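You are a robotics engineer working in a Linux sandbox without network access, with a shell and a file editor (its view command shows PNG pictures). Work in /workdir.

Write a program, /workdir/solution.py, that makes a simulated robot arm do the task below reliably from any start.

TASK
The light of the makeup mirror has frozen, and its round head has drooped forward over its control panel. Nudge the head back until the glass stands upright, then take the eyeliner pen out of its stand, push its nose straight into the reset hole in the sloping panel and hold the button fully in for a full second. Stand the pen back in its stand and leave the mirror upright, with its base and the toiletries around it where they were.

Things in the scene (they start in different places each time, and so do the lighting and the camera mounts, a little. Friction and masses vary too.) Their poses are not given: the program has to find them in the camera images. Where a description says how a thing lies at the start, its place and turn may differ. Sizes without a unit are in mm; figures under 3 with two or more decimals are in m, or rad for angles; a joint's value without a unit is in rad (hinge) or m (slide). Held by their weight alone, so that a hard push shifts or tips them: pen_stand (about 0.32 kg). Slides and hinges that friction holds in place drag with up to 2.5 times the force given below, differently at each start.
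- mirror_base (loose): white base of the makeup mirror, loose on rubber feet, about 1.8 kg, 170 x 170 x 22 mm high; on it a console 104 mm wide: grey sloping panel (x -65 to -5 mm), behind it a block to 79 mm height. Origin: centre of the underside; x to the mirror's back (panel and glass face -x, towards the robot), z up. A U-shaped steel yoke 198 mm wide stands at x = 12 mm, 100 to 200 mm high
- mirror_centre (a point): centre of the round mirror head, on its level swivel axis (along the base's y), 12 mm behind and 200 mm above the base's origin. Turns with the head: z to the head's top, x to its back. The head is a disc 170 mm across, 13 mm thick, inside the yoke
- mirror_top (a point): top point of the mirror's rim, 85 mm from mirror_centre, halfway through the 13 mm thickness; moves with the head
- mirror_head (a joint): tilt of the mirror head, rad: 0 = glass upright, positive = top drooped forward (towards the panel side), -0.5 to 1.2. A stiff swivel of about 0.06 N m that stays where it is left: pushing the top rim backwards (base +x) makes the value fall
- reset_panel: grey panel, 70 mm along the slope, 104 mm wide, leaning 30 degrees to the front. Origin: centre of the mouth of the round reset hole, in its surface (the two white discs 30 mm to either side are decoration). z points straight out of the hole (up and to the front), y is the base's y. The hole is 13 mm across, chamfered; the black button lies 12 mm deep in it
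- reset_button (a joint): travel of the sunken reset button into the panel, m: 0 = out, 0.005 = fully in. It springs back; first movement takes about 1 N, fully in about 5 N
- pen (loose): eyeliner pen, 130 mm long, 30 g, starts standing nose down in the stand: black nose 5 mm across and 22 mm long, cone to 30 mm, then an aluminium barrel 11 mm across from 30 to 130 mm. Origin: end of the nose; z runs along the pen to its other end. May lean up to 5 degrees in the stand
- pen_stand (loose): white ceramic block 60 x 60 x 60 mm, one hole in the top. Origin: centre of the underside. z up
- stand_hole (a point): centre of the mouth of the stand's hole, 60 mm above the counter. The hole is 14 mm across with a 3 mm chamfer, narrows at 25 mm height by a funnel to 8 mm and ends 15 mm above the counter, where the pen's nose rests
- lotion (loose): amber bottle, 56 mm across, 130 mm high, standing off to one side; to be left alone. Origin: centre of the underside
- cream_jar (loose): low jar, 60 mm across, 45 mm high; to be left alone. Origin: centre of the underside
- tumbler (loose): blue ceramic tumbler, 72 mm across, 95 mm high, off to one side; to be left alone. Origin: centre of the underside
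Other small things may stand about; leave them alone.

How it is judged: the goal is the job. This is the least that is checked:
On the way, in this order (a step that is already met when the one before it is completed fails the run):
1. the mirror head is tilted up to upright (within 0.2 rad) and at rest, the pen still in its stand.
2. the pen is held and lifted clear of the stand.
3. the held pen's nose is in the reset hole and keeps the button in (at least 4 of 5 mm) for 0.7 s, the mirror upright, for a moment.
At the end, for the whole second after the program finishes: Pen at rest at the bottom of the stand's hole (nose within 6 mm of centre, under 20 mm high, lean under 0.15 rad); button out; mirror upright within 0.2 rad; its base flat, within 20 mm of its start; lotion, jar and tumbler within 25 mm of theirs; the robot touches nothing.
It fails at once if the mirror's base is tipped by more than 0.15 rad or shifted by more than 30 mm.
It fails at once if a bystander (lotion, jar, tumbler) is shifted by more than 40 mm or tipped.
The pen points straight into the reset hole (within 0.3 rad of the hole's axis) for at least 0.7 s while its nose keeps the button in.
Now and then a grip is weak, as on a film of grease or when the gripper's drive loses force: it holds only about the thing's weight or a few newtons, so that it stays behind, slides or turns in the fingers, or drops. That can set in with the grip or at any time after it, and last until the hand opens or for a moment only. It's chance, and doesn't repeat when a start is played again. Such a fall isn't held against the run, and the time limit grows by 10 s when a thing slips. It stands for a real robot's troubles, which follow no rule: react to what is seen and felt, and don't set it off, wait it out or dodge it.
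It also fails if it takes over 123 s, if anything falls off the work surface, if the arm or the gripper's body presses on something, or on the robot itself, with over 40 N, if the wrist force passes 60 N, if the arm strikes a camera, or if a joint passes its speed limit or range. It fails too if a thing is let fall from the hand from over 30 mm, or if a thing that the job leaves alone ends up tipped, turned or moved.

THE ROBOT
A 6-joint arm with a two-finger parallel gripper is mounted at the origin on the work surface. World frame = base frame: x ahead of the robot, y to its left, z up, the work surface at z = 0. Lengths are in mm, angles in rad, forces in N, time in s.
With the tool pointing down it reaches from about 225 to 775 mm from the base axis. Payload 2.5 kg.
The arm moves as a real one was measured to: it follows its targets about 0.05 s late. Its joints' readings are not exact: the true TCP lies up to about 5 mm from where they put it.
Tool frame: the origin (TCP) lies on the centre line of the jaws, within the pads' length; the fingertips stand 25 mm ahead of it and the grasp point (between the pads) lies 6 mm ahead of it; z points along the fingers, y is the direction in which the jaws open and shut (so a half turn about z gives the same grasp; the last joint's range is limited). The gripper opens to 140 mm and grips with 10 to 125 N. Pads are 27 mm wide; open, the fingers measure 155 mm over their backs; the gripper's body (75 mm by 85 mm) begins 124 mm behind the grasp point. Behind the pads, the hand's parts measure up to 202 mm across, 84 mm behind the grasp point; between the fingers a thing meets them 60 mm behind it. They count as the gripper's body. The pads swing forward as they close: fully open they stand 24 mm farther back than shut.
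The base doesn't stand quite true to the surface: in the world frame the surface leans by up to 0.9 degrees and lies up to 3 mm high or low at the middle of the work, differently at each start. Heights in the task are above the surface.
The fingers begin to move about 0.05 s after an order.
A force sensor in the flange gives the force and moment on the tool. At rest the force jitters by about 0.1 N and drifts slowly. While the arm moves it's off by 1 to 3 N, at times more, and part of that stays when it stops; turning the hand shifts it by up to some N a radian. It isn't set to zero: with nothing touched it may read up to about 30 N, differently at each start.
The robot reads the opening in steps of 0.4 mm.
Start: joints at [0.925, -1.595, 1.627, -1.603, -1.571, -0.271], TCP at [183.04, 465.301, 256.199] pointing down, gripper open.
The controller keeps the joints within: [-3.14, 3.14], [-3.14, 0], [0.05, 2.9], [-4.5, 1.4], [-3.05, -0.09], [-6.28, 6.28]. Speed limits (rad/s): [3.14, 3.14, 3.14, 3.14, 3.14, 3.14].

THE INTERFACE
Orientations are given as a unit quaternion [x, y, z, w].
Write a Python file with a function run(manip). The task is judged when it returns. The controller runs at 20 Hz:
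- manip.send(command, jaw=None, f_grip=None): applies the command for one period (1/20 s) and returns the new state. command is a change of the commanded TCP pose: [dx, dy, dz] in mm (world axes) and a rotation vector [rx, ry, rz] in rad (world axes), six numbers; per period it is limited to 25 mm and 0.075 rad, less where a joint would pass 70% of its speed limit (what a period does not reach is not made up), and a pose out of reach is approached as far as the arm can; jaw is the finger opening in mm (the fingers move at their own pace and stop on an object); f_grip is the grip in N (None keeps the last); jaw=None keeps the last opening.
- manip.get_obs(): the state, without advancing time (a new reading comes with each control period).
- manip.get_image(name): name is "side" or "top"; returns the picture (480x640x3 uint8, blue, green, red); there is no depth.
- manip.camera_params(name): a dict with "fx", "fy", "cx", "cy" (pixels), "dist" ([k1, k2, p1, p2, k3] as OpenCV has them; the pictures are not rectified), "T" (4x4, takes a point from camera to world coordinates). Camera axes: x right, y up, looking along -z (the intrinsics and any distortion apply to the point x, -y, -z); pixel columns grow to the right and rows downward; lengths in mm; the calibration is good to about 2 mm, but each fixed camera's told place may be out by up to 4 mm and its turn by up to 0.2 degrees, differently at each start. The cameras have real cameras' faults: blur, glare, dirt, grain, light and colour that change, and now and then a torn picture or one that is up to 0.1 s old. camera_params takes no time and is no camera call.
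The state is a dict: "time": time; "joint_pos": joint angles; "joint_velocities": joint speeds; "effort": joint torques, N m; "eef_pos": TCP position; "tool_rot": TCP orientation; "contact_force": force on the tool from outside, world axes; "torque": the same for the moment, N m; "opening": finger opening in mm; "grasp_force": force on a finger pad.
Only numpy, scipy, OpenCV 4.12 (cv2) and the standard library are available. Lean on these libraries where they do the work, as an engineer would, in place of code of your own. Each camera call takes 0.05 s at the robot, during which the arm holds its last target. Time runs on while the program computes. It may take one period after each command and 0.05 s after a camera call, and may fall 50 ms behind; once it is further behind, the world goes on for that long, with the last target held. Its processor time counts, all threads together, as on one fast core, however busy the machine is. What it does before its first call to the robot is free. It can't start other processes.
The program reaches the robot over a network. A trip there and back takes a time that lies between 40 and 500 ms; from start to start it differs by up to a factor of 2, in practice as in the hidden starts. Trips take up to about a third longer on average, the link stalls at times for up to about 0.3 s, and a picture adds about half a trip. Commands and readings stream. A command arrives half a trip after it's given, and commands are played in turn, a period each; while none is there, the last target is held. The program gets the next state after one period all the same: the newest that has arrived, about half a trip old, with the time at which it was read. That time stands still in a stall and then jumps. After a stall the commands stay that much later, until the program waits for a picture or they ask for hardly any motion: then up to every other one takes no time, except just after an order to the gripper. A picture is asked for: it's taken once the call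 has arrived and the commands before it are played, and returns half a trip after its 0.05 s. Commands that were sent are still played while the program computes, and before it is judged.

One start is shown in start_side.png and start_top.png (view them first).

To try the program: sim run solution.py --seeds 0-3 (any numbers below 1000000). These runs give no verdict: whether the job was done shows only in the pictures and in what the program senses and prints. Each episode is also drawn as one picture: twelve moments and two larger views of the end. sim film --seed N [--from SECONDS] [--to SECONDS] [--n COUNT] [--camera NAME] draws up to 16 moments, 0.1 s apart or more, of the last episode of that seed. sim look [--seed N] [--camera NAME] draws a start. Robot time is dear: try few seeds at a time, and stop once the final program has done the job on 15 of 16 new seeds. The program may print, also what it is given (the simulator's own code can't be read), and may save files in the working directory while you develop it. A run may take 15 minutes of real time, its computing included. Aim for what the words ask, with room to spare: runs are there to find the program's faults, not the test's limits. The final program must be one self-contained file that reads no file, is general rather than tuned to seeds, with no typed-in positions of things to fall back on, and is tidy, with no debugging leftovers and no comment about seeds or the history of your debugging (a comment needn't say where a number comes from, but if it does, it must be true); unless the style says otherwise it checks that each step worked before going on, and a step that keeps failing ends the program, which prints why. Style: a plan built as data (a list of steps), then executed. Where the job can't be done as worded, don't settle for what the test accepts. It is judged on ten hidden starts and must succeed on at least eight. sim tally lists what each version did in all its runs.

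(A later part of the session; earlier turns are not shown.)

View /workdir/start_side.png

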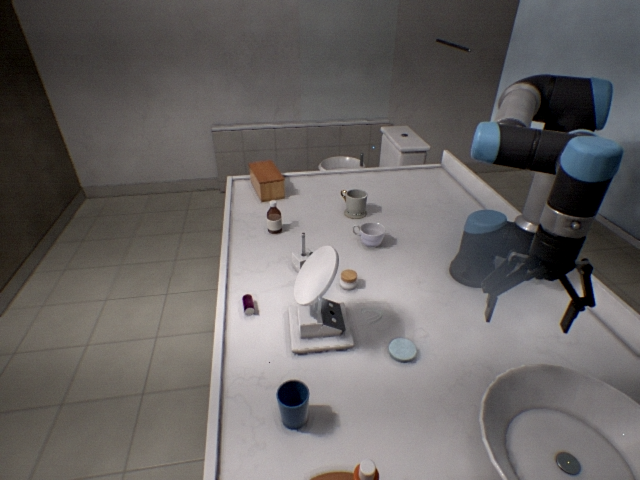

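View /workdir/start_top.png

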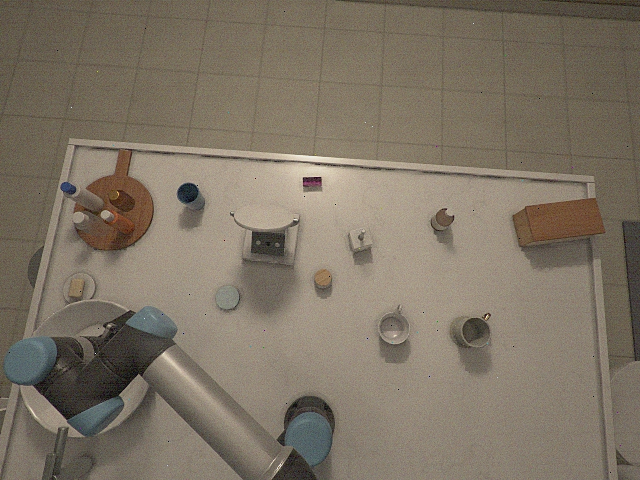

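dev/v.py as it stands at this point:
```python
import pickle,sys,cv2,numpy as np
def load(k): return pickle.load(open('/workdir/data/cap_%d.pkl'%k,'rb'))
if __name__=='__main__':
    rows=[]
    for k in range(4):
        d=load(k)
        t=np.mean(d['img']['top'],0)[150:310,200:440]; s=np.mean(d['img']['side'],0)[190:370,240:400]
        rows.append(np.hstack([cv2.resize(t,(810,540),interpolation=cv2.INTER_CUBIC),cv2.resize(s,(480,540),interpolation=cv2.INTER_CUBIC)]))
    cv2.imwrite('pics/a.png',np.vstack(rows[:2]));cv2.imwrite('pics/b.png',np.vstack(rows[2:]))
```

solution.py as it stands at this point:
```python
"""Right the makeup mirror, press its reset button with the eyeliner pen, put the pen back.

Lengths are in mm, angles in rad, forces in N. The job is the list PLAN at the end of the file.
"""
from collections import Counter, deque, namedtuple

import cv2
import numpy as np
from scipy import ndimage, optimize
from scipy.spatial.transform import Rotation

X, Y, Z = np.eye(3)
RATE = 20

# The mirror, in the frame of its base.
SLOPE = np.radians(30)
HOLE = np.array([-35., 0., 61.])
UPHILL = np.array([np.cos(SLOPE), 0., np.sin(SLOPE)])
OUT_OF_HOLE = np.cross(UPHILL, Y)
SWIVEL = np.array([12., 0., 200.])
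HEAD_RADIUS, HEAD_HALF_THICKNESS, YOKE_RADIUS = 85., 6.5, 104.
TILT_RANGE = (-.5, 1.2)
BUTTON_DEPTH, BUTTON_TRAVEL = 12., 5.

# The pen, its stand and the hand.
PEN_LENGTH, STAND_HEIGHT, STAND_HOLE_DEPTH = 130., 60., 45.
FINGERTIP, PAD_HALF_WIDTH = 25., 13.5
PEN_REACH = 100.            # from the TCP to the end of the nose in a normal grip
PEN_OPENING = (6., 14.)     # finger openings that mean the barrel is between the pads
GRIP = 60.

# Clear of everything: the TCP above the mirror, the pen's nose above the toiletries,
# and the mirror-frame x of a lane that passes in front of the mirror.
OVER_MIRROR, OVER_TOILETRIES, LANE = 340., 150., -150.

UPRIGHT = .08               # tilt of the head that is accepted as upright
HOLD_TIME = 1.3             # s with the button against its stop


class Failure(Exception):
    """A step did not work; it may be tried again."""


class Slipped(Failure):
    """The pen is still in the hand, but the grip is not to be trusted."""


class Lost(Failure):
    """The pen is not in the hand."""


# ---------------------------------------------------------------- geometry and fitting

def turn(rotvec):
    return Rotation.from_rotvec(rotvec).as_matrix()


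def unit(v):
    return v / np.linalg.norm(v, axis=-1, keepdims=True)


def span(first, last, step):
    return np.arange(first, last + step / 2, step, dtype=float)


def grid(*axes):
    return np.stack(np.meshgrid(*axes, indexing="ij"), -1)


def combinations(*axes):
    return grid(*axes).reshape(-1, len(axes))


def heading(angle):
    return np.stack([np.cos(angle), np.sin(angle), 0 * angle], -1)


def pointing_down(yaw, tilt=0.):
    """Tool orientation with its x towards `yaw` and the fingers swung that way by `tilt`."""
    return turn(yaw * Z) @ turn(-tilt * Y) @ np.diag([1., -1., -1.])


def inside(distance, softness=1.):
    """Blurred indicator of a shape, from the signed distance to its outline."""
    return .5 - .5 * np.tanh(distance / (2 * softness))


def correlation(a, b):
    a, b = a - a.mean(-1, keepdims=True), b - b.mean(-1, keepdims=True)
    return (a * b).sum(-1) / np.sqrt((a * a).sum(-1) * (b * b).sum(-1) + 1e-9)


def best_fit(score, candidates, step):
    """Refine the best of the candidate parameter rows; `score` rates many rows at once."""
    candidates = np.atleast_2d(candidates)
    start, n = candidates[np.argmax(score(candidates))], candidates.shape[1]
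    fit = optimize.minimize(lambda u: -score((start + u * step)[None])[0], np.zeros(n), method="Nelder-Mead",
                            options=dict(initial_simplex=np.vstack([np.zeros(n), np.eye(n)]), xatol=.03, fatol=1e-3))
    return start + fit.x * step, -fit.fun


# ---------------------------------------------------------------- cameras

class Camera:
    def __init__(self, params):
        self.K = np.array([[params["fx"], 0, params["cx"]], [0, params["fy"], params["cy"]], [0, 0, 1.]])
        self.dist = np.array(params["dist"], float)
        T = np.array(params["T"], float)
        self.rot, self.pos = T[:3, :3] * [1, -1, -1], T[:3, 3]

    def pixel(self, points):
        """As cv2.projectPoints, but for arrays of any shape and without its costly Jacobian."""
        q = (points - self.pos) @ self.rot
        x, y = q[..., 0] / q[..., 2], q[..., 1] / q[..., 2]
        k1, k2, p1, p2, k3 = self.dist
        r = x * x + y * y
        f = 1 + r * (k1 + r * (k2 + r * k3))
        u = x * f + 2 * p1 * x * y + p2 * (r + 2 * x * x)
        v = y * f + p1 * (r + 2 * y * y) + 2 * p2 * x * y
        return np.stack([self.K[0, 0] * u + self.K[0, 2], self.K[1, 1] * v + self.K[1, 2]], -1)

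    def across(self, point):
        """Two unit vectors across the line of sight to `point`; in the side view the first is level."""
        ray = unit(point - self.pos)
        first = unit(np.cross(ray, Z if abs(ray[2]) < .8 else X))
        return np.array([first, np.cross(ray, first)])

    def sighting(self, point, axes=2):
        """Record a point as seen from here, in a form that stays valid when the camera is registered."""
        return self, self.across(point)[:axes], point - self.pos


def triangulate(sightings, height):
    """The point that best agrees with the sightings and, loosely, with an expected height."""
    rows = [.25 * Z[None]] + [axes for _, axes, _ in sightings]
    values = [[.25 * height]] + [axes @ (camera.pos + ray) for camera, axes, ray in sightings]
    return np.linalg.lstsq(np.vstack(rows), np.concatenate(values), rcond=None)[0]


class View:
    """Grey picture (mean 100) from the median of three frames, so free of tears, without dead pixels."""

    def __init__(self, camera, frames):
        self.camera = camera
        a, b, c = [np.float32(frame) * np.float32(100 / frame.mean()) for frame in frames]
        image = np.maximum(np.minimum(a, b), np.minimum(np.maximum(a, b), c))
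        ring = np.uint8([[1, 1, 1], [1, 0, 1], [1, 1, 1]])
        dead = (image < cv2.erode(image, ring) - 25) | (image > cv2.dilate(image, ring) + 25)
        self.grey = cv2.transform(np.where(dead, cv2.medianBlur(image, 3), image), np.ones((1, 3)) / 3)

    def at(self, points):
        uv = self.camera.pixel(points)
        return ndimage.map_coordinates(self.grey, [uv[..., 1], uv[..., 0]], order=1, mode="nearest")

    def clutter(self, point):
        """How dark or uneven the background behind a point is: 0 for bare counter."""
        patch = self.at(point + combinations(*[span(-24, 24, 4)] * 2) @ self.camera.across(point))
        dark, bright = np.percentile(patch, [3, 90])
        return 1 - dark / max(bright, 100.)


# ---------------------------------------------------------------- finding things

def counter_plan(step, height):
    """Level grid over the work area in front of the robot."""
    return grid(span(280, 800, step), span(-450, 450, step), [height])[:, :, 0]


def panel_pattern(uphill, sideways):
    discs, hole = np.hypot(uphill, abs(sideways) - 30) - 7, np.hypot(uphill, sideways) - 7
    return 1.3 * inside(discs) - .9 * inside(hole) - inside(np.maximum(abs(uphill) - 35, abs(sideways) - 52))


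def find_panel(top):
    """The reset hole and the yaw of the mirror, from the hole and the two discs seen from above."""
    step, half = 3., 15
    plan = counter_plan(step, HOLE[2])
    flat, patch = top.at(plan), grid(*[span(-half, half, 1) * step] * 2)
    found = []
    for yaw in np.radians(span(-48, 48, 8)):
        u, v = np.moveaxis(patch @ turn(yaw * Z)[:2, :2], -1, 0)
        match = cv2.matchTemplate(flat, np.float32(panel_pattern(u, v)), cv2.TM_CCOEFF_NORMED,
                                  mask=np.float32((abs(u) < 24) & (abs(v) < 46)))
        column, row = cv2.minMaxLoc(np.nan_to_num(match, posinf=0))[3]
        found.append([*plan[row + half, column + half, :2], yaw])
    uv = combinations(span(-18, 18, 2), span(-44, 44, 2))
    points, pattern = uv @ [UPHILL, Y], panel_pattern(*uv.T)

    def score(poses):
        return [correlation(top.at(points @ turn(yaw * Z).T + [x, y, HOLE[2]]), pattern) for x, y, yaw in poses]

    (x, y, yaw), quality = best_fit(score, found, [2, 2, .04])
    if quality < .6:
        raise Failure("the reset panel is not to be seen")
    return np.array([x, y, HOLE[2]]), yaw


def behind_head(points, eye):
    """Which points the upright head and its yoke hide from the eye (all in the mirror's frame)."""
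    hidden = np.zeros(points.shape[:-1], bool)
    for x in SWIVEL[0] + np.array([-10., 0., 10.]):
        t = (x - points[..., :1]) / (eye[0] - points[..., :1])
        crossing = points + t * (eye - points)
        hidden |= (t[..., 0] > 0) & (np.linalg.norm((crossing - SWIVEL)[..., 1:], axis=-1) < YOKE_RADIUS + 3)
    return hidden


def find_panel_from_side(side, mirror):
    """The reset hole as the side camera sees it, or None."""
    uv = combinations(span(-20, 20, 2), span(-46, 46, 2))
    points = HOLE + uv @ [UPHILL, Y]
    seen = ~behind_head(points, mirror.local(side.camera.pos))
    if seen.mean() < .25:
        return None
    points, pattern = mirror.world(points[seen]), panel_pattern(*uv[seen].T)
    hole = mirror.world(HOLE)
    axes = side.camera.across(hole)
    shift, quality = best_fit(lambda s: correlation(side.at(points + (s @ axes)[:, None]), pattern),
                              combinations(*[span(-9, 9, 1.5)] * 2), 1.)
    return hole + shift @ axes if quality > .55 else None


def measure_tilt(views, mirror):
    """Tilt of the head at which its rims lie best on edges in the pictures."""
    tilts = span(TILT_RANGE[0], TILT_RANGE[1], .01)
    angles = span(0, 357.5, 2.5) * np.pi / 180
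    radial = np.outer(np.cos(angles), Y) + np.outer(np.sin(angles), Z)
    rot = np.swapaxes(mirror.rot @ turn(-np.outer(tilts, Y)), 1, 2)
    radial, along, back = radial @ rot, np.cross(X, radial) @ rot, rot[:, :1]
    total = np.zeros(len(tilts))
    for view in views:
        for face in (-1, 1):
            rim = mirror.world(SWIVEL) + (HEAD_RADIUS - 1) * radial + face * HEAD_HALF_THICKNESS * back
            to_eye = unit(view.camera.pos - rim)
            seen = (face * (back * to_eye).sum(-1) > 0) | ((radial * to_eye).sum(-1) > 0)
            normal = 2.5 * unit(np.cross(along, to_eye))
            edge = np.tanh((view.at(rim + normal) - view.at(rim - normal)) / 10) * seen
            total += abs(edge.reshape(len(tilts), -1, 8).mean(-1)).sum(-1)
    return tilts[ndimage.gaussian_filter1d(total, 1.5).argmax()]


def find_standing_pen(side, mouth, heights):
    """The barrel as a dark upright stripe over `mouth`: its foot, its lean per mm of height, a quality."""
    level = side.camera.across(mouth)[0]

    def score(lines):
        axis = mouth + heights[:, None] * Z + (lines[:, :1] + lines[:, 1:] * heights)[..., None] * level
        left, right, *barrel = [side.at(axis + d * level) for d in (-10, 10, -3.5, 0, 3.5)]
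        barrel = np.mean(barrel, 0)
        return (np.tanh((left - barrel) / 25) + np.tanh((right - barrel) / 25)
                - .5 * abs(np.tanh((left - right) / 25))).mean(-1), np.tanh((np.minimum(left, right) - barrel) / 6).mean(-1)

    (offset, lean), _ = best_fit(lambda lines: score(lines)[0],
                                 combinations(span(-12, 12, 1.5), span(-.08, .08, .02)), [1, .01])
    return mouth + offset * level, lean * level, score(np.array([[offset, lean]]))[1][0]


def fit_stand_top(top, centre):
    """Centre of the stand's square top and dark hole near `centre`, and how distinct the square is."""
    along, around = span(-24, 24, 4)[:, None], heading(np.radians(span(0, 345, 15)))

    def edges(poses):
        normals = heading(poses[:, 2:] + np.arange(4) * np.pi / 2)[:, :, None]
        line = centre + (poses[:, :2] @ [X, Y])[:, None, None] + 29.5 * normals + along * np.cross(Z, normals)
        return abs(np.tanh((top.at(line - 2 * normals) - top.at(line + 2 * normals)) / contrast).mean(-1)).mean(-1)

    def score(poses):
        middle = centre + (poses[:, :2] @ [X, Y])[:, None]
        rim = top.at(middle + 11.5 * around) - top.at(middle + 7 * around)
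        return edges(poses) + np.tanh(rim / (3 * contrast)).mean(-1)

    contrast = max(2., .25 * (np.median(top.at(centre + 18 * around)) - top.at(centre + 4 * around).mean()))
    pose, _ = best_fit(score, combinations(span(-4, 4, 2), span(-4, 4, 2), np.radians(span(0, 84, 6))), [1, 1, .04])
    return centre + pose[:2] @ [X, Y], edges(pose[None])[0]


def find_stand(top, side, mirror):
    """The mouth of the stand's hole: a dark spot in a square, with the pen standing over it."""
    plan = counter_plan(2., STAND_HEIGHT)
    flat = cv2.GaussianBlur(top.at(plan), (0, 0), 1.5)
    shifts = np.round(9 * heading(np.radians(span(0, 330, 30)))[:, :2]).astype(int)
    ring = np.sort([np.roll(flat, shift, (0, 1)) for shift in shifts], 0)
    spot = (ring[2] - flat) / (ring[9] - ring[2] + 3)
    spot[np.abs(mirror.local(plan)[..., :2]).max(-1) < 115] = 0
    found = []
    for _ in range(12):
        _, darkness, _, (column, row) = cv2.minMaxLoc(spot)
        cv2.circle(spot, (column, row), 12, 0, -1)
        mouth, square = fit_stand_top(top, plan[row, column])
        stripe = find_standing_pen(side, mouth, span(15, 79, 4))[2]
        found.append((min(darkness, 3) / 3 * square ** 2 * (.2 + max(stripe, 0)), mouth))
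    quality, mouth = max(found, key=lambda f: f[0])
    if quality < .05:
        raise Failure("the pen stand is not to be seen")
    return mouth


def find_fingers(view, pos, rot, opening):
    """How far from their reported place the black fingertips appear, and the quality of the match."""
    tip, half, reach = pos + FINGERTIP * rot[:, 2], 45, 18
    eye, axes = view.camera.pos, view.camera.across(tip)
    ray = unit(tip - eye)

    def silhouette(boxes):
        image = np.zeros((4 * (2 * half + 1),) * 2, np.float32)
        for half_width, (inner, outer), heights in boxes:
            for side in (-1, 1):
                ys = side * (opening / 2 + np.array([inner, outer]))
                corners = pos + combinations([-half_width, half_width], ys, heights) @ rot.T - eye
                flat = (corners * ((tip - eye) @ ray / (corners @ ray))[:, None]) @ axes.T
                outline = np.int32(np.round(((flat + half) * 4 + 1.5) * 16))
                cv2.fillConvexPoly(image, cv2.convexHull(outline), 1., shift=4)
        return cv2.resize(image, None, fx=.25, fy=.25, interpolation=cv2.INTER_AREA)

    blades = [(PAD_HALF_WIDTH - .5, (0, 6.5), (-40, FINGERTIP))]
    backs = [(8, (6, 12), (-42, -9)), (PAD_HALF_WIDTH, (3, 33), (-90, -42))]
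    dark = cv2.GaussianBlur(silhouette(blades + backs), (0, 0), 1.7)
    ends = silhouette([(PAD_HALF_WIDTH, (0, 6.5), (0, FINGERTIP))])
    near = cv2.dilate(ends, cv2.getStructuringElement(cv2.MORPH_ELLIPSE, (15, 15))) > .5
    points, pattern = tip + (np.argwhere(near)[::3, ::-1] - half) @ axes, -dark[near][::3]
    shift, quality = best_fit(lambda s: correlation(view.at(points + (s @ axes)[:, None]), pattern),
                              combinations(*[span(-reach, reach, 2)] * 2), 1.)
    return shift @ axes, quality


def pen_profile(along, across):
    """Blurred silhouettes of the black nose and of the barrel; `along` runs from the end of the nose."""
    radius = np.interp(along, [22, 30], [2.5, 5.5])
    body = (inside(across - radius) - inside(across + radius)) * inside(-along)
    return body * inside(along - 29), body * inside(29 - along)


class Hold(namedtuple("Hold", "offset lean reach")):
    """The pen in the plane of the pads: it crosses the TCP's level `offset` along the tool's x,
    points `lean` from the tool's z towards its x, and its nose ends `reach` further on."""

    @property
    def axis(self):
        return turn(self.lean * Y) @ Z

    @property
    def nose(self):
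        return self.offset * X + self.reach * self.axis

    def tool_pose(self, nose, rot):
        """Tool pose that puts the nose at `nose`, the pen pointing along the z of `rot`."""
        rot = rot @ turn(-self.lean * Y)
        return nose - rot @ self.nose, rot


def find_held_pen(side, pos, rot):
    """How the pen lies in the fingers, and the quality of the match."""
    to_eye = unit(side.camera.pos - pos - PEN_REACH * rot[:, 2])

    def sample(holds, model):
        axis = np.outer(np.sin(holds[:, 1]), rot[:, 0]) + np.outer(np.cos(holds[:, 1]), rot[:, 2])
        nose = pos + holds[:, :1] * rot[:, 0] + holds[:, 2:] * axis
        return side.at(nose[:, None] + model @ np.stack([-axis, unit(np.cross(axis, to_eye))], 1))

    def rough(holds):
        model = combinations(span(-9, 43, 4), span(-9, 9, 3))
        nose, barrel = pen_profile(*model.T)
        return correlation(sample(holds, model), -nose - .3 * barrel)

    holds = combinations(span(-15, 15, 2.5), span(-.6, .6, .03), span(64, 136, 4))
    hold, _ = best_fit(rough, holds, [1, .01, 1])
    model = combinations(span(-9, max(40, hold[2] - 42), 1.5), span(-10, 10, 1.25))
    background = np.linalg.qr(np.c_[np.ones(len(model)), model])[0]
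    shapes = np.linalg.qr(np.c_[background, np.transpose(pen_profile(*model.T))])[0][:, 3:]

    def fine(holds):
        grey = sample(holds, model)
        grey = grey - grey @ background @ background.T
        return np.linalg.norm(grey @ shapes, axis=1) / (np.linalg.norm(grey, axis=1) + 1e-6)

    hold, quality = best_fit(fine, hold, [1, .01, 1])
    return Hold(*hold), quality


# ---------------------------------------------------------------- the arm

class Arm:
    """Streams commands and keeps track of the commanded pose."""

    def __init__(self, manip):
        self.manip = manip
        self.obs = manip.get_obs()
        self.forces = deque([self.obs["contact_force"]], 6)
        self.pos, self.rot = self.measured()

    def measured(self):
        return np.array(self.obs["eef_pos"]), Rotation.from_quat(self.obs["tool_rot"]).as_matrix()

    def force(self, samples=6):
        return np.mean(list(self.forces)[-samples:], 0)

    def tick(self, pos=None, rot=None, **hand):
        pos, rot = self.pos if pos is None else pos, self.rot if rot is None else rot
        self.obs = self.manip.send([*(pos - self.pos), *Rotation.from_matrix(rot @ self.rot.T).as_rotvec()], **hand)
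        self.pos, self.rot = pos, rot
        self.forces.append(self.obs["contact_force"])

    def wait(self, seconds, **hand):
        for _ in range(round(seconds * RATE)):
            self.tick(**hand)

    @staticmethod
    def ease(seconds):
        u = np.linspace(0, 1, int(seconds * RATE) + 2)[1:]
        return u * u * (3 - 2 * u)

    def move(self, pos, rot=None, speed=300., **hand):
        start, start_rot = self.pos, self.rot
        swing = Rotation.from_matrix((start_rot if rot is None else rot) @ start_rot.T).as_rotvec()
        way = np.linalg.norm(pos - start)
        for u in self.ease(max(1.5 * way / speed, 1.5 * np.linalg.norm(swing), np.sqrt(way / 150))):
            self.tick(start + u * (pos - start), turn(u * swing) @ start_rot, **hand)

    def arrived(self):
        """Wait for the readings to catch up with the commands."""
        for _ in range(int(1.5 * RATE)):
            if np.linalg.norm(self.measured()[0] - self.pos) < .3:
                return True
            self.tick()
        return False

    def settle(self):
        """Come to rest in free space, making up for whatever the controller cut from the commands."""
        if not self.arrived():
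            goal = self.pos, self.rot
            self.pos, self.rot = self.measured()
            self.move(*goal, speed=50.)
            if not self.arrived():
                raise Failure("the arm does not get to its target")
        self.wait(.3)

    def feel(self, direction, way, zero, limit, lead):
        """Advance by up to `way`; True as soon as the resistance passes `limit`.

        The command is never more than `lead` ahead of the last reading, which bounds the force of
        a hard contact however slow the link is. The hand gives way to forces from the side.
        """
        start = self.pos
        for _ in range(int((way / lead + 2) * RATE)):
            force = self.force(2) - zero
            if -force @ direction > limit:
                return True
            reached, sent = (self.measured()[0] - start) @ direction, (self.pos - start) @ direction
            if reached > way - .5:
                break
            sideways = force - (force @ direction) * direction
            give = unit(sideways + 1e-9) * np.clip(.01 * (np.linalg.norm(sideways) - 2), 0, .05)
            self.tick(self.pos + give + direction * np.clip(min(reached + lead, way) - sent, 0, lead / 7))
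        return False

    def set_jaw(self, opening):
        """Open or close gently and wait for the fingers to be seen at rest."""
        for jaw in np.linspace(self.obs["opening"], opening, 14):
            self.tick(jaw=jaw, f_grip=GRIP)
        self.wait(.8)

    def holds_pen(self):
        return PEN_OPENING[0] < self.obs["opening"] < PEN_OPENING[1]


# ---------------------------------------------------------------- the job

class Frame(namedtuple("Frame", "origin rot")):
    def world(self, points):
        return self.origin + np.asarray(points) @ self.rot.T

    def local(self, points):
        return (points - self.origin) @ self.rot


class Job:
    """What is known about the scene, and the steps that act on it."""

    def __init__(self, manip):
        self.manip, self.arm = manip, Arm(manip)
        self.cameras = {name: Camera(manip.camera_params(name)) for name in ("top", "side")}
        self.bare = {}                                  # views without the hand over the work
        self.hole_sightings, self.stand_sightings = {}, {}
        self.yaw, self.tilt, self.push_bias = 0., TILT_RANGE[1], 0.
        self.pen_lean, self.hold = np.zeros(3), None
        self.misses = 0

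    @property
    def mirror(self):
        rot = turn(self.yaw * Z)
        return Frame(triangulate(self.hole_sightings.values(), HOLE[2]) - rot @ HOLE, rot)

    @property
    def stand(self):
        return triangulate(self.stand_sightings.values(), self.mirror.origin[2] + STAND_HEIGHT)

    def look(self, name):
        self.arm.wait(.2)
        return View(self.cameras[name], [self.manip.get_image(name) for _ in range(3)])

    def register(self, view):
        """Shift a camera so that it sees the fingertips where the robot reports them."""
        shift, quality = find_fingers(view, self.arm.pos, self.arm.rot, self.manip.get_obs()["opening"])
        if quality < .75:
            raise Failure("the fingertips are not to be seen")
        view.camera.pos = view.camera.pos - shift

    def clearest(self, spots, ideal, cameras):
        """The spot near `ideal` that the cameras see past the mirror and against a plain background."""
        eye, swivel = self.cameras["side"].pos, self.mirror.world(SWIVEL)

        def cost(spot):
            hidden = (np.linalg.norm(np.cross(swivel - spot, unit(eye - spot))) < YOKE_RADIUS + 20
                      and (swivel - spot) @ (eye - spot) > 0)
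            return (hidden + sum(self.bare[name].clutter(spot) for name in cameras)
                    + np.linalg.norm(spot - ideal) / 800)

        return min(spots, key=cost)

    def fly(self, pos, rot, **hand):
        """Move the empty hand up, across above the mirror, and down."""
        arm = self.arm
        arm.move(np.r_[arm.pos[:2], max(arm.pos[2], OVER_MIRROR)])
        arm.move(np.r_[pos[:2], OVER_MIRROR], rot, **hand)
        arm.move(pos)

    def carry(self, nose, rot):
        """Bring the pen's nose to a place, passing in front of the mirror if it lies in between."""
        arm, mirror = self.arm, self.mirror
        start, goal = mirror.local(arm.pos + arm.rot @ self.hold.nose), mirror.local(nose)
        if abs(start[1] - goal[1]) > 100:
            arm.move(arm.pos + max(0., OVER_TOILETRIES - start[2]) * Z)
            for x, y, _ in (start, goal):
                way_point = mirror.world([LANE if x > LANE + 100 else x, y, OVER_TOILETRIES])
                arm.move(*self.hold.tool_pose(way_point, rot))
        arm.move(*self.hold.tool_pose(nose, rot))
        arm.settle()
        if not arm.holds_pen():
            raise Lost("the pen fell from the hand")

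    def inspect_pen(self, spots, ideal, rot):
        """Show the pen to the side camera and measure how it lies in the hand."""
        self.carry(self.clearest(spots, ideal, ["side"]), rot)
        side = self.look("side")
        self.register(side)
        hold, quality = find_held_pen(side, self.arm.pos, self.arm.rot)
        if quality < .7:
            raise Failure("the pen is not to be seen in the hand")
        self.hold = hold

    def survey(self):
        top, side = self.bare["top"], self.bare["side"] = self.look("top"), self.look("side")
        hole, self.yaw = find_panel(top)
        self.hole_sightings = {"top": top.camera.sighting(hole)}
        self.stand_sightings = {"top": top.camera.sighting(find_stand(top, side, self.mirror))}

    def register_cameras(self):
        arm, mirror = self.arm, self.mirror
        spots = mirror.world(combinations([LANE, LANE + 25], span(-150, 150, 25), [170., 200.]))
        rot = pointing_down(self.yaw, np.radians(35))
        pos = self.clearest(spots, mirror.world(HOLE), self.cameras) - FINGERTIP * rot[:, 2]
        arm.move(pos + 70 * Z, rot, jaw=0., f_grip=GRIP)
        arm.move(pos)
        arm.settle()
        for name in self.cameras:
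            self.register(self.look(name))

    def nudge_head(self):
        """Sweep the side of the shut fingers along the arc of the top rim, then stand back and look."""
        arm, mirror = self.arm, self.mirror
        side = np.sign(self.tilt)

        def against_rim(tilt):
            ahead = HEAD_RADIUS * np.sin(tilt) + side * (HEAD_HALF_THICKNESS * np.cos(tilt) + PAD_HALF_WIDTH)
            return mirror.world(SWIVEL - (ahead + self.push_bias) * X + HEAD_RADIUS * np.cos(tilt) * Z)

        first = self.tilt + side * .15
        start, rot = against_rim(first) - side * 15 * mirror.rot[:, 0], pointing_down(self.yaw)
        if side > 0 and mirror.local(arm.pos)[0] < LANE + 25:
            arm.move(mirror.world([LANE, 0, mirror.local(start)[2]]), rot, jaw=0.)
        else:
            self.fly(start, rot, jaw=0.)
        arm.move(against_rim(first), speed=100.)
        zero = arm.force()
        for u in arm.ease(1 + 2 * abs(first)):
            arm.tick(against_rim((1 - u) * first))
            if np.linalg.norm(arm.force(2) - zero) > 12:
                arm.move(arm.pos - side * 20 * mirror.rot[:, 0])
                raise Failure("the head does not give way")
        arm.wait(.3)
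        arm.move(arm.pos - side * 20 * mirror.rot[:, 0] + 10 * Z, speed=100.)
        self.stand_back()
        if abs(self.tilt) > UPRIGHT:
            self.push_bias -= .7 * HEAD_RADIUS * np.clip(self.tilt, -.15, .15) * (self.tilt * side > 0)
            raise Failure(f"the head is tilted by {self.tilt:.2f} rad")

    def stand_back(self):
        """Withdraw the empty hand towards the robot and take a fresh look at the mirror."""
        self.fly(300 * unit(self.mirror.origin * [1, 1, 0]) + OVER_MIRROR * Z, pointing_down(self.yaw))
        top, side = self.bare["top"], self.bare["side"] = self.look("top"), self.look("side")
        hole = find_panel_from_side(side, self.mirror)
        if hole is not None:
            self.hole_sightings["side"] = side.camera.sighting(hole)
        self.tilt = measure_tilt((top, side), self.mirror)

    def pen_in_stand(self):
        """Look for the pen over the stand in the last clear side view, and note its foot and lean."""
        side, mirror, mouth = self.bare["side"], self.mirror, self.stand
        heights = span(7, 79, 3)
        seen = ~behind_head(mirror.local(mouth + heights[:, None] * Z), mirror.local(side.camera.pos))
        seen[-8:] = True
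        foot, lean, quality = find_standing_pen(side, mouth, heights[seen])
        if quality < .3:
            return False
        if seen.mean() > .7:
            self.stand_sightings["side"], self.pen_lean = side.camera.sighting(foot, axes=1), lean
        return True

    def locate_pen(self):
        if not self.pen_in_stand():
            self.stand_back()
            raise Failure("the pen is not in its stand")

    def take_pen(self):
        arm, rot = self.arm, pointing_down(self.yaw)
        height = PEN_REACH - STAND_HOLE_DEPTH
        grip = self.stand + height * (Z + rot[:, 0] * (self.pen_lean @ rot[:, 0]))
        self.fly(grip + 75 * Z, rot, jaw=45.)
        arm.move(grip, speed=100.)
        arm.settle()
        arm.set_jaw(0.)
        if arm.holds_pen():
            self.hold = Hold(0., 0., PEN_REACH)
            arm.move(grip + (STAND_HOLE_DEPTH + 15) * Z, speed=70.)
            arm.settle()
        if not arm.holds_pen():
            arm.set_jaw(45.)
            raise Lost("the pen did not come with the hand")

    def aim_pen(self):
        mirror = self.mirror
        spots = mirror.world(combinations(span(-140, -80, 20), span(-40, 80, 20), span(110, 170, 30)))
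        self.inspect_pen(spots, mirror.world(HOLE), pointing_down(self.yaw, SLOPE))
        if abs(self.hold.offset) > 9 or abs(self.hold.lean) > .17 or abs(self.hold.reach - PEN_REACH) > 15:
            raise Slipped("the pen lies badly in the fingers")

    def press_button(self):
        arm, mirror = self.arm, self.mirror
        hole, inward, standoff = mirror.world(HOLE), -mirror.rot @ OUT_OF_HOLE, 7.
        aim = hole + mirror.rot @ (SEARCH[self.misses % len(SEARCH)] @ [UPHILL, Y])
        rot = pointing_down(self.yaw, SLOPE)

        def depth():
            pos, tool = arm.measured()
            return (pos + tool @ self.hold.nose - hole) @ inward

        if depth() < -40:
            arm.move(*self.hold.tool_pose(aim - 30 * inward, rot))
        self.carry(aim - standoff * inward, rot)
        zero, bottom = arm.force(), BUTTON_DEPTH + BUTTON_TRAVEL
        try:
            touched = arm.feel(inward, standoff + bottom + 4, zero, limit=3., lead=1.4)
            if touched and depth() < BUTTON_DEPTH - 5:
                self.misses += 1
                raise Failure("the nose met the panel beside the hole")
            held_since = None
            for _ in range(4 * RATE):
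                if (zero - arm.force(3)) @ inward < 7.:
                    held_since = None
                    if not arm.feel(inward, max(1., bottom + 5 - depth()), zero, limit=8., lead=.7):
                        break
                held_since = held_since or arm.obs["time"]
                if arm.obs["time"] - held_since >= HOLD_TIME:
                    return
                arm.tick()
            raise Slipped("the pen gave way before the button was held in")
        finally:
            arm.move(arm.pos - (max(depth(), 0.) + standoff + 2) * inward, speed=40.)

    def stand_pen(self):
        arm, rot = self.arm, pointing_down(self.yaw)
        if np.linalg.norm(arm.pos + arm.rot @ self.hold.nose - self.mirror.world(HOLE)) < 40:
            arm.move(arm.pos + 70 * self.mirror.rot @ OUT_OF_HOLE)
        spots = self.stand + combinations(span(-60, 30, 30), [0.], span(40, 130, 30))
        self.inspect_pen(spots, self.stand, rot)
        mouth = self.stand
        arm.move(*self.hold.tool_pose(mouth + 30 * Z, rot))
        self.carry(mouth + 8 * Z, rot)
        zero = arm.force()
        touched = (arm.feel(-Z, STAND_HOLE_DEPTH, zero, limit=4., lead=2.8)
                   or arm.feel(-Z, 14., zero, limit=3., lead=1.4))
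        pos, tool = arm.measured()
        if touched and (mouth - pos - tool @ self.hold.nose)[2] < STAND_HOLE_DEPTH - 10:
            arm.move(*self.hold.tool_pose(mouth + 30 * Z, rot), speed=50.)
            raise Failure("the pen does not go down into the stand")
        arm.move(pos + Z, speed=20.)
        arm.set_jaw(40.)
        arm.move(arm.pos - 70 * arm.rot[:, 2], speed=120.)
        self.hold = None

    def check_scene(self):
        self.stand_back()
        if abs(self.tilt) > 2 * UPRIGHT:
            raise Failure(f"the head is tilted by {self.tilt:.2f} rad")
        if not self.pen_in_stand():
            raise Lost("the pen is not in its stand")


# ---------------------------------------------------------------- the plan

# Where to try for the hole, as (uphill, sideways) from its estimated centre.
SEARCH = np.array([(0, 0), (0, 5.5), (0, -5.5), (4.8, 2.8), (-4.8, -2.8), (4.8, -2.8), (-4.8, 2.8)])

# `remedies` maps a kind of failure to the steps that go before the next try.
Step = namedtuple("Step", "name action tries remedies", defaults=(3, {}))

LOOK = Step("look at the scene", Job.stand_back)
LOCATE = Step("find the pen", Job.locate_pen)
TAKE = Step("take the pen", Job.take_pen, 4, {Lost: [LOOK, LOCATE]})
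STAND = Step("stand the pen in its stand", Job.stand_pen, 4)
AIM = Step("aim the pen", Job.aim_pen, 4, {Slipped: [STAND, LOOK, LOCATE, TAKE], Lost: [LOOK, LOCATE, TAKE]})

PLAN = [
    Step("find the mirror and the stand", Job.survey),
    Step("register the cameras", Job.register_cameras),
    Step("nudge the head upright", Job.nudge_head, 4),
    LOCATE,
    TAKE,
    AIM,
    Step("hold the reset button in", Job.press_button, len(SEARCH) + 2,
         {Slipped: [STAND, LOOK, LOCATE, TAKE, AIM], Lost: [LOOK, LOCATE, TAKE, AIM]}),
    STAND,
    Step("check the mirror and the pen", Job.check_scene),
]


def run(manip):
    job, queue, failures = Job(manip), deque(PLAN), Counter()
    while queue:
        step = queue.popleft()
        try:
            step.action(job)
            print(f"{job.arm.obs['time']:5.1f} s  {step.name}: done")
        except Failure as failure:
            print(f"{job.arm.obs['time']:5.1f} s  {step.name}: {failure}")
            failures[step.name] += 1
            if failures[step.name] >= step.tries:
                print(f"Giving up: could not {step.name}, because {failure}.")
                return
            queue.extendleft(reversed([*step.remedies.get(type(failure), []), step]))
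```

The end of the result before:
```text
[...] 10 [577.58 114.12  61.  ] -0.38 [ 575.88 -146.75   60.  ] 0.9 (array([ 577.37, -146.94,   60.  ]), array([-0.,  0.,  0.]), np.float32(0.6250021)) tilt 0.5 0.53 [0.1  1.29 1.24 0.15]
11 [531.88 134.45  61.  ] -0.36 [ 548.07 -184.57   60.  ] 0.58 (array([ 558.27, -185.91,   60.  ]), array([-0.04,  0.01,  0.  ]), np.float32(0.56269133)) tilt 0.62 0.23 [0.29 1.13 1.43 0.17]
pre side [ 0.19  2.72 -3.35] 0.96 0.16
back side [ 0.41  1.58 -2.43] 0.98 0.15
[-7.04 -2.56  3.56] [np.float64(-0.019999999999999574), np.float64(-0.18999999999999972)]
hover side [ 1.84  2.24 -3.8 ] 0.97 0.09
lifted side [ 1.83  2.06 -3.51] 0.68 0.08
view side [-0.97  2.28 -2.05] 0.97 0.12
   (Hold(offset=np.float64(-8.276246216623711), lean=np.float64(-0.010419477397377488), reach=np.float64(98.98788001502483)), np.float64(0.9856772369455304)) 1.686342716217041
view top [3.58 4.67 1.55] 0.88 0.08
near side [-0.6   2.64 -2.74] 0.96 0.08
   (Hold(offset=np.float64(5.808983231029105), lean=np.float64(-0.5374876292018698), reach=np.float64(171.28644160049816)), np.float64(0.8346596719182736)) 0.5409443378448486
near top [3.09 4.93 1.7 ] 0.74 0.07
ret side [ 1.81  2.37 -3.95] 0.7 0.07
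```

```bash
cd /workdir; cat > dev/tail.py <<'E'

import pickle, os, time as _t
_R=dict(views=[],log=[],calls=[]); _tag=['']
_look=Job.look
def look(self,name):
    self.arm.wait(.2); fr=[self.manip.get_image(name) for _ in range(3)]; v=View(self.cameras[name],fr)
    _R['views'].append(dict(tag=_tag[0],name=name,frames=fr,campos=v.camera.pos.copy(),pos=self.arm.pos,rot=self.arm.rot,obs=self.manip.get_obs())); v.idx=len(_R['views'])-1; return v
Job.look=look
_tick=Arm.tick
def tick(self,*a,**k):
    _tick(self,*a,**k); _R['log'].append((_tag[0],self.pos,self.rot,self.obs))
Arm.tick=tick
def _plain(a):
    if isinstance(a,View): return ('view',a.idx,a.camera.pos.copy())
    if isinstance(a,(tuple,list)): return tuple(_plain(x) for x in a)
    return a
def _wrap(n,show=True):
    f=globals()[n]
    def g(*a):
        c=_plain(a); r=f(*a); _R['calls'].append((n,c,_plain(r)))
        if show and not(n=='find_standing_pen' and _tag[0]=='survey'): print('        ',n,_plain(r) if not isinstance(r,tuple) else [np.round(x,3) for x in _plain(r)])
        return r
    globals()[n]=g
np.set_printoptions(suppress=True,precision=2,legacy='1.25')
for _n in 'find_panel find_stand find_fingers find_panel_from_side measure_tilt find_standing_pen find_held_pen'.split(): _wrap(_n)
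def _tagged(f):
    def g(job): _tag[0]=f.__name__; _R['job']=job; return f(job)
    return g
_seen={}
def _retag(s):
    if s.name not in _seen: _seen[s.name]=s._replace(action=_tagged(s.action),remedies={k:[_retag(x) for x in v] for k,v in s.remedies.items()})
    return _seen[s.name]
_feel=Arm.feel
def feel(self,direction,way,zero,limit,lead):
    p=self.pos; r=_feel(self,direction,way,zero,limit,lead); print('         feel',r,'way %.1f got %.1f'%(way,(self.measured()[0]-p)@direction),'F(tool)',(self.force(1)-zero)@self.rot,'side',((self.pos-p)@self.rot)[:2]); return r
Arm.feel=feel
def probe(job):
    a,m=job.arm,job.mirror; hole=m.world(HOLE); n=m.rot@OUT_OF_HOLE; rot=pointing_down(job.yaw,SLOPE)
    nose=a.pos+a.rot@job.hold.nose; c=nose-((nose-hole)@n+7)*n; p0,R=job.hold.tool_pose(c,rot); a.move(p0,R,speed=15); a.wait(.5); res=[]
    for ax in (m.rot@UPHILL,m.rot[:,1]):
        w=[]
        for s in (1,-1):
            a.wait(.4); t0=a.obs['torque']
            for i in range(45):
                a.tick(a.pos+s*ax*.22)
                if np.linalg.norm(a.obs['torque']-t0)>.3: break
            w.append((a.measured()[0]-p0)@ax); a.move(p0,speed=30)
        res.append(((c-hole)@ax+np.mean(w),w[0]-w[1]))
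    print('   PROBE centre error (uphill, side)',np.round([res[0][0],res[1][0]],1),'widths',np.round([res[0][1],res[1][1]],1)); a.move(p0+16*n,speed=40)
if PROBE: PLAN.insert([s.action for s in PLAN].index(Job.press_button)+1,Step('probe',probe))
PLAN=[_retag(s) for s in PLAN]
_run=run
def run(manip):
    try: _run(manip)
    finally:
        j=_R.pop('job'); _R['cam']={n:manip.camera_params(n) for n in('top','side')}
        try: _R['mirror']=tuple(j.mirror); _R['stand']=j.stand; print('   mirror',j.mirror.origin,round(j.yaw,2),'stand',j.stand)
        except Exception as e: print(e)
        name='/workdir/data/r_%d.pkl'%abs(_R['cam']['top']['T'][0][3]*1000%100000); print('   saved',name); pickle.dump(_R,open(name,'wb'))
E
cat > dev/mk.sh <<'E'
#!/bin/bash
# usage: mk.sh probe(0/1) [extra file]
(cat /workdir/solution.py; echo "PROBE=$1"; [ -n "$2" ] && cat $2; cat /workdir/dev/tail.py) > /workdir/dev/dbg.py
E
chmod +x dev/mk.sh; dev/mk.sh 1; sim run dev/dbg.py --seeds 0-1
```

```text
seed 0: ran (88.01 s, 1.32 s of it while the program computed)
  peaks (forces smoothed over 0.04 s; joint_speed as a share of its limit): {'wrist_N': 11.54, 'joint_speed': 0.46}
  printed:
             find_panel [array([584.08, 204.33,  61.  ]), -0.184]
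             find_stand [ 656.66 -132.32   60.  ]
      1.5 s  find the mirror and the stand: done
             find_fingers [array([4.02, 4.89, 2.08]), 0.94]
             find_fingers [array([-1.33,  2.41, -2.12]), 0.973]
      8.7 s  register the cameras: done
             find_panel_from_side [577.9  196.5   63.77]
             measure_tilt 4.440892098500626e-16
     20.1 s  nudge the head upright: done
             find_standing_pen [array([ 655.01, -136.81,   64.1 ]), array([-0.01,  0.  ,  0.  ]), 0.999]
     20.1 s  find the pen: done
     29.8 s  take the pen: done
             find_fingers [array([ 0.6 , -0.39,  0.21]), 0.952]
             find_held_pen [array([-2.16, -0.01, 97.48]), 0.98]
     35.3 s  aim the pen: done
             feel True way 28.0 got 23.0 F(tool) [-0.78  0.49 -3.27] side [-0.34  0.  ]
             feel True way 6.0 got 1.3 F(tool) [-1.87  0.9  -8.73] side [-0.03  0.  ]
     48.5 s  hold the reset button in: done
       PROBE centre error (uphill, side) [ 0.1 -0.7] widths [9.  8.7]
     59.5 s  probe: done
             find_fingers [array([ 3.21,  1.31, -2.5 ]), 0.96]
             find_held_pen [array([-1.48, -0.02, 96.33]), 0.983]
             feel False way 45.0 got 44.9 F(tool) [0.43 0.14 0.28] side [-0.86  0.  ]
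             feel True way 14.0 got 11.5 F(tool) [-0.76 -0.02 -5.24] side [-0.25  0.  ]
     80.4 s  stand the pen in its stand: done
             find_panel_from_side [574.47 197.97  68.49]
             measure_tilt -0.009999999999999565
             find_standing_pen [array([ 650.47, -136.53,   65.26]), array([-0.04,  0.  ,  0.  ]), 1.0]
     85.3 s  check the mirror and the pen: done
       mirror [610.43 191.43   7.4 ] -0.18 stand [ 650.26 -136.44   66.31]
       saved /workdir/data/r_72872.pkl
seed 1: ran (81.4 s, 1.22 s of it while the program computed)
  peaks (forces smoothed over 0.04 s; joint_speed as a share of its limit): {'wrist_N': 12.4, 'joint_speed': 0.45}
  printed:
             find_panel [array([ 569.72, -123.14,   61.  ]), 0.306]
             find_stand [550.04 218.61  60.  ]
      1.4 s  find the mirror and the stand: done
             find_fingers [array([-1.45,  7.14, -0.78]), 0.957]
             find_fingers [array([ 0.78,  0.03, -0.38]), 0.981]
      8.9 s  register the cameras: done
             find_panel_from_side [ 570.85 -130.38   61.12]
             measure_tilt -0.029999999999999583
     19.9 s  nudge the head upright: done
             find_standing_pen [array([559.74, 209.89,  60.26]), array([-0.,  0.,  0.]), 1.0]
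     19.9 s  find the pen: done
     29.0 s  take the pen: done
             find_fingers [array([ 0.51,  0.12, -0.4 ]), 0.95]
             find_held_pen [array([ 2.18, -0.02, 90.88]), 0.988]
     34.0 s  aim the pen: done
             feel True way 28.0 got 22.1 F(tool) [-0.47 -1.07 -3.41] side [-0.56 -0.  ]
             feel True way 6.9 got 1.6 F(tool) [-1.48 -2.34 -9.08] side [-0.05 -0.  ]
     46.4 s  hold the reset button in: done
       PROBE centre error (uphill, side) [-1.3 -2.5] widths [7.3 8.8]
     56.7 s  probe: done
             find_fingers [array([-0.68,  1.76, -1.83]), 0.967]
             find_held_pen [array([ 2.19, -0.01, 92.61]), 0.983]
             feel False way 45.0 got 44.8 F(tool) [ 0.39 -0.45  0.21] side [-0.45 -0.  ]
             feel True way 14.0 got 2.5 F(tool) [-1.43 -0.32 -4.89] side [-0.04 -0.  ]
     74.4 s  stand the pen in its stand: done
             find_panel_from_side [ 571.25 -130.55   64.58]
             measure_tilt -0.029999999999999583
             find_standing_pen [array([557.24, 212.26,  52.55]), array([ 0.05, -0.01, -0.  ]), 1.0]
     78.8 s  check the mirror and the pen: done
       mirror [ 604.29 -119.73    3.28] 0.31 stand [554.8  211.82  56.5 ]
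       saved /workdir/data/r_73801.pkl
seed 0 drawn, picture: /workdir/pics/film_15_0.png
seed 1 drawn, picture: /workdir/pics/film_15_1.png
2 run
```

```bash
cd /workdir; cat > dev/r.py <<'E'
import sys,time,glob,os; sys.path.insert(0,'/workdir')
from solution import *
import pickle
np.set_printoptions(suppress=True,linewidth=200,precision=2,legacy='1.25')
def runs(): return sorted(glob.glob('/workdir/data/r_*.pkl'),key=os.path.getmtime)
def L(f): return pickle.load(open(f,'rb'))
def view(d,ref):
    v=d['views'][ref[1]]; c=Camera(d['cam'][v['name']]); c.pos=ref[2].copy(); return View(c,v['frames'])
def tile(v,centre,half,z,pts=(),txt=''):
    uv=np.round(v.camera.pixel(centre)); g=cv2.getRectSubPix(v.grey,(2*half+1,)*2,tuple(uv))
    g=cv2.cvtColor(np.uint8(cv2.normalize(cv2.resize(g,None,fx=z,fy=z,interpolation=cv2.INTER_CUBIC),None,0,255,cv2.NORM_MINMAX)),8)
    for p in pts: cv2.circle(g,tuple(np.int32(np.round((v.camera.pixel(p)-uv+half+.5)*z-.5))),1,(0,0,255),-1)
    cv2.putText(g,txt,(3,14),0,.5,(0,200,0),1); return g
def sheet(T,n,name='a'):
    T=T+[T[0]*0]*(-len(T)%n); cv2.imwrite('/workdir/pics/%s.png'%name,np.vstack([np.hstack(T[i:i+n]) for i in range(0,len(T),n)]))
if __name__=='__main__':
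    T=[]
    for f in runs()[-int(sys.argv[1]):]:
        d=L(f)
        for n,a,r in [c for c in d['calls'] if c[0]=='find_fingers'][:4]:
            v=view(d,a[0]); p,R,o=a[1:]
            T.append(tile(v,p+r[0]+R[:,2]*35,22,9,p+r[0]+combinations([-13,13],[-o/2-6.5,o/2+6.5],[25,-10,-40])@R.T,'%s %.2f'%(f[-9:-4],r[1])))
    sheet(T,4)
E
python3 dev/r.py 2
```

View /workdir/pics/a.png

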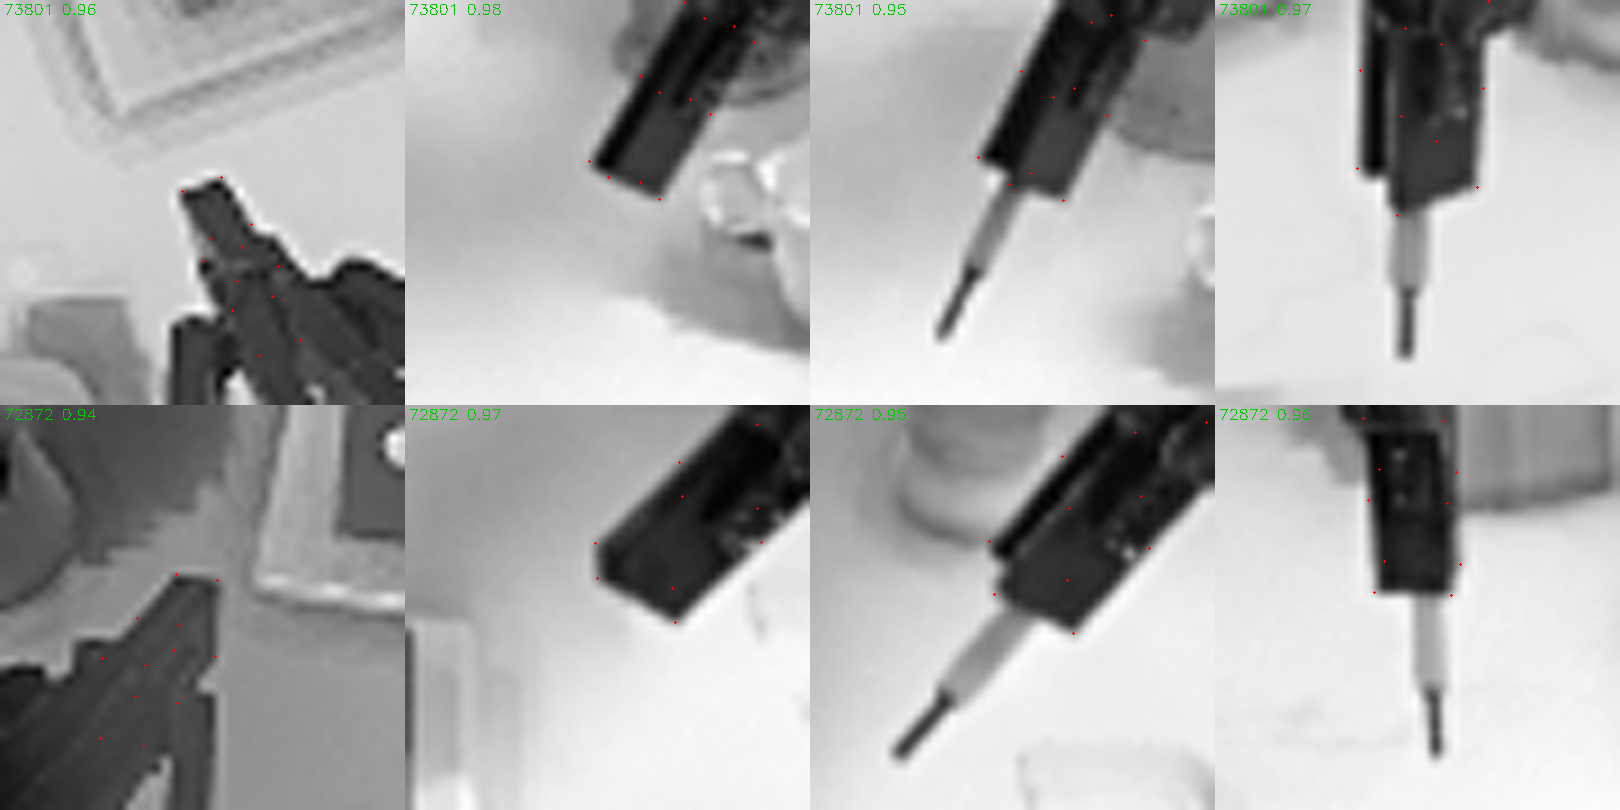

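```bash
cd /workdir; python3 - <<'E'
s=open('solution.py').read()
a=s.index('def fit_stand_top'); b=s.index('def find_stand(')
s=s[:a]+'''def fit_stand(top, spot):
    """Mouth of the stand's hole near a dark spot, and how distinct the block's edges are around it."""
    to_eye = top.camera.pos - spot
    clear_of_pen = heading(np.arctan2(to_eye[1], to_eye[0]) + np.radians(span(-110, 110, 20)))
    contrast = max(2., .25 * (np.median(top.at(spot + 18 * clear_of_pen)) - top.at(spot)[()]))

    def edges(poses):
        normals = heading(poses[:, 2:] + np.arange(4) * np.pi / 2)[:, :, None]
        upper = (spot + (poses[:, :2] @ [X, Y])[:, None, None] + 29.5 * normals
                 + span(-24, 24, 6)[:, None] * np.cross(Z, normals))
        upper, lower = [abs(np.tanh((top.at(line - 2 * normals) - top.at(line + 2 * normals)) / contrast).mean(-1))
                        for line in (upper, upper - STAND_HEIGHT * Z)]
        facing = normals[:, :, 0] @ to_eye > 100
        return (upper.sum(-1) + (lower * facing).sum(-1)) / (4 + facing.sum(-1))

    def score(poses):
        mouth = spot + (poses[:, :2] @ [X, Y])[:, None]
        rim = top.at(mouth + 11.5 * clear_of_pen) - top.at(mouth + 7.5 * clear_of_pen)
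        return edges(poses) + np.tanh(rim / (4 * contrast)).mean(-1)

    pose, _ = best_fit(score, combinations(span(-4, 8, 2), span(-6, 6, 2), np.radians(span(0, 81, 9))), [1, 1, .04])
    return spot + pose[:2] @ [X, Y], edges(pose[None])[0]


'''+s[b:]
s=s.replace('fit_stand_top(','fit_stand(').replace("top.at(spot)[()]","top.at(spot[None])[0]")
open('solution.py','w').write(s)
E
cat > dev/t1.py <<'E'
from r import *
from v import load
import solution as S
T=[]
for k in range(12):
    d=load(k); top,side=[View(Camera(d['cam'][n]),d['img'][n][:3]) for n in('top','side')]
    h,yaw=find_panel(top); M=Frame(h-turn(yaw*Z)@HOLE,turn(yaw*Z)); t=time.time(); st=find_stand(top,side,M); t=time.time()-t
    hs=find_panel_from_side(side,M)
    if hs is not None: side.camera.pos=side.camera.pos-(hs-h)
    f,l,q=find_standing_pen(side,st,span(7,79,3))
    print(k,st,fit_stand(top,st)[1].round(2),f-st,l,round(q,2),'tilt',measure_tilt([top],M).round(2),measure_tilt([side],M).round(2),hs is not None,round(t,1))
    T.append(tile(top,st,16,8,st+10*heading(np.radians(span(0,330,30))),str(k)))
sheet(T,6)
E
python3 dev/t1.py
```

View /workdir/pics/a.png

```text
0 [ 656.96 -133.01   60.  ] 0.69 [ 3.22 -0.14  0.  ] [ 0. -0. -0.] 1.0 tilt 0.55 0.55 True 1.6
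1 [556.57 218.48  60.  ] 0.85 [ 3.13 -0.62  0.  ] [ 0.01 -0.   -0.  ] 0.7 tilt 0.64 0.61 True 1.7
2 [527.58 162.58  60.  ] 0.65 [-4.48  0.77  0.  ] [ 0.06 -0.01 -0.  ] 1.0 tilt 0.67 0.72 True 1.8
3 [ 662.7 -127.3   60. ] 0.79 [ 2.09 -0.05  0.  ] [-0.01  0.    0.  ] 1.0 tilt 0.71 0.71 True 1.8
4 [566.76 186.38  60.  ] 0.82 [-0.79  0.11  0.  ] [-0.02  0.    0.  ] 1.0 tilt 0.69 0.69 True 1.9
5 [ 626.42 -122.65   60.  ] 0.8 [ 3.71 -0.31  0.  ] [-0.01  0.    0.  ] 1.0 tilt 0.57 0.58 True 1.7
6 [ 617.02 -166.03   60.  ] 0.8 [-1.61  0.13  0.  ] [ 0.06 -0.   -0.  ] 0.98 tilt 0.58 0.58 True 1.7
7 [630.45 212.47  60.  ] 0.62 [-2.14  0.11  0.  ] [-0.  0.  0.] 1.0 tilt 0.59 0.62 True 2.0
8 [ 587.   -195.17   60.  ] 0.75 [ 3.21 -0.37  0.  ] [-0.03  0.    0.  ] 0.57 tilt 0.5 0.48 True 1.9
9 [648.65 148.26  60.  ] 0.76 [ 4.54 -0.39  0.  ] [-0.04  0.    0.  ] 0.95 tilt 0.69 0.68 True 1.8
10 [ 576.17 -147.23   60.  ] 0.93 [ 3.74 -0.5   0.  ] [-0.  0.  0.] 0.59 tilt 0.5 0.52 True 1.8
11 [ 548.72 -185.18   60.  ] 0.56 [ 0.98 -0.12  0.  ] [-0.04  0.    0.  ] 0.54 tilt 0.62 0.64 True 1.7
```

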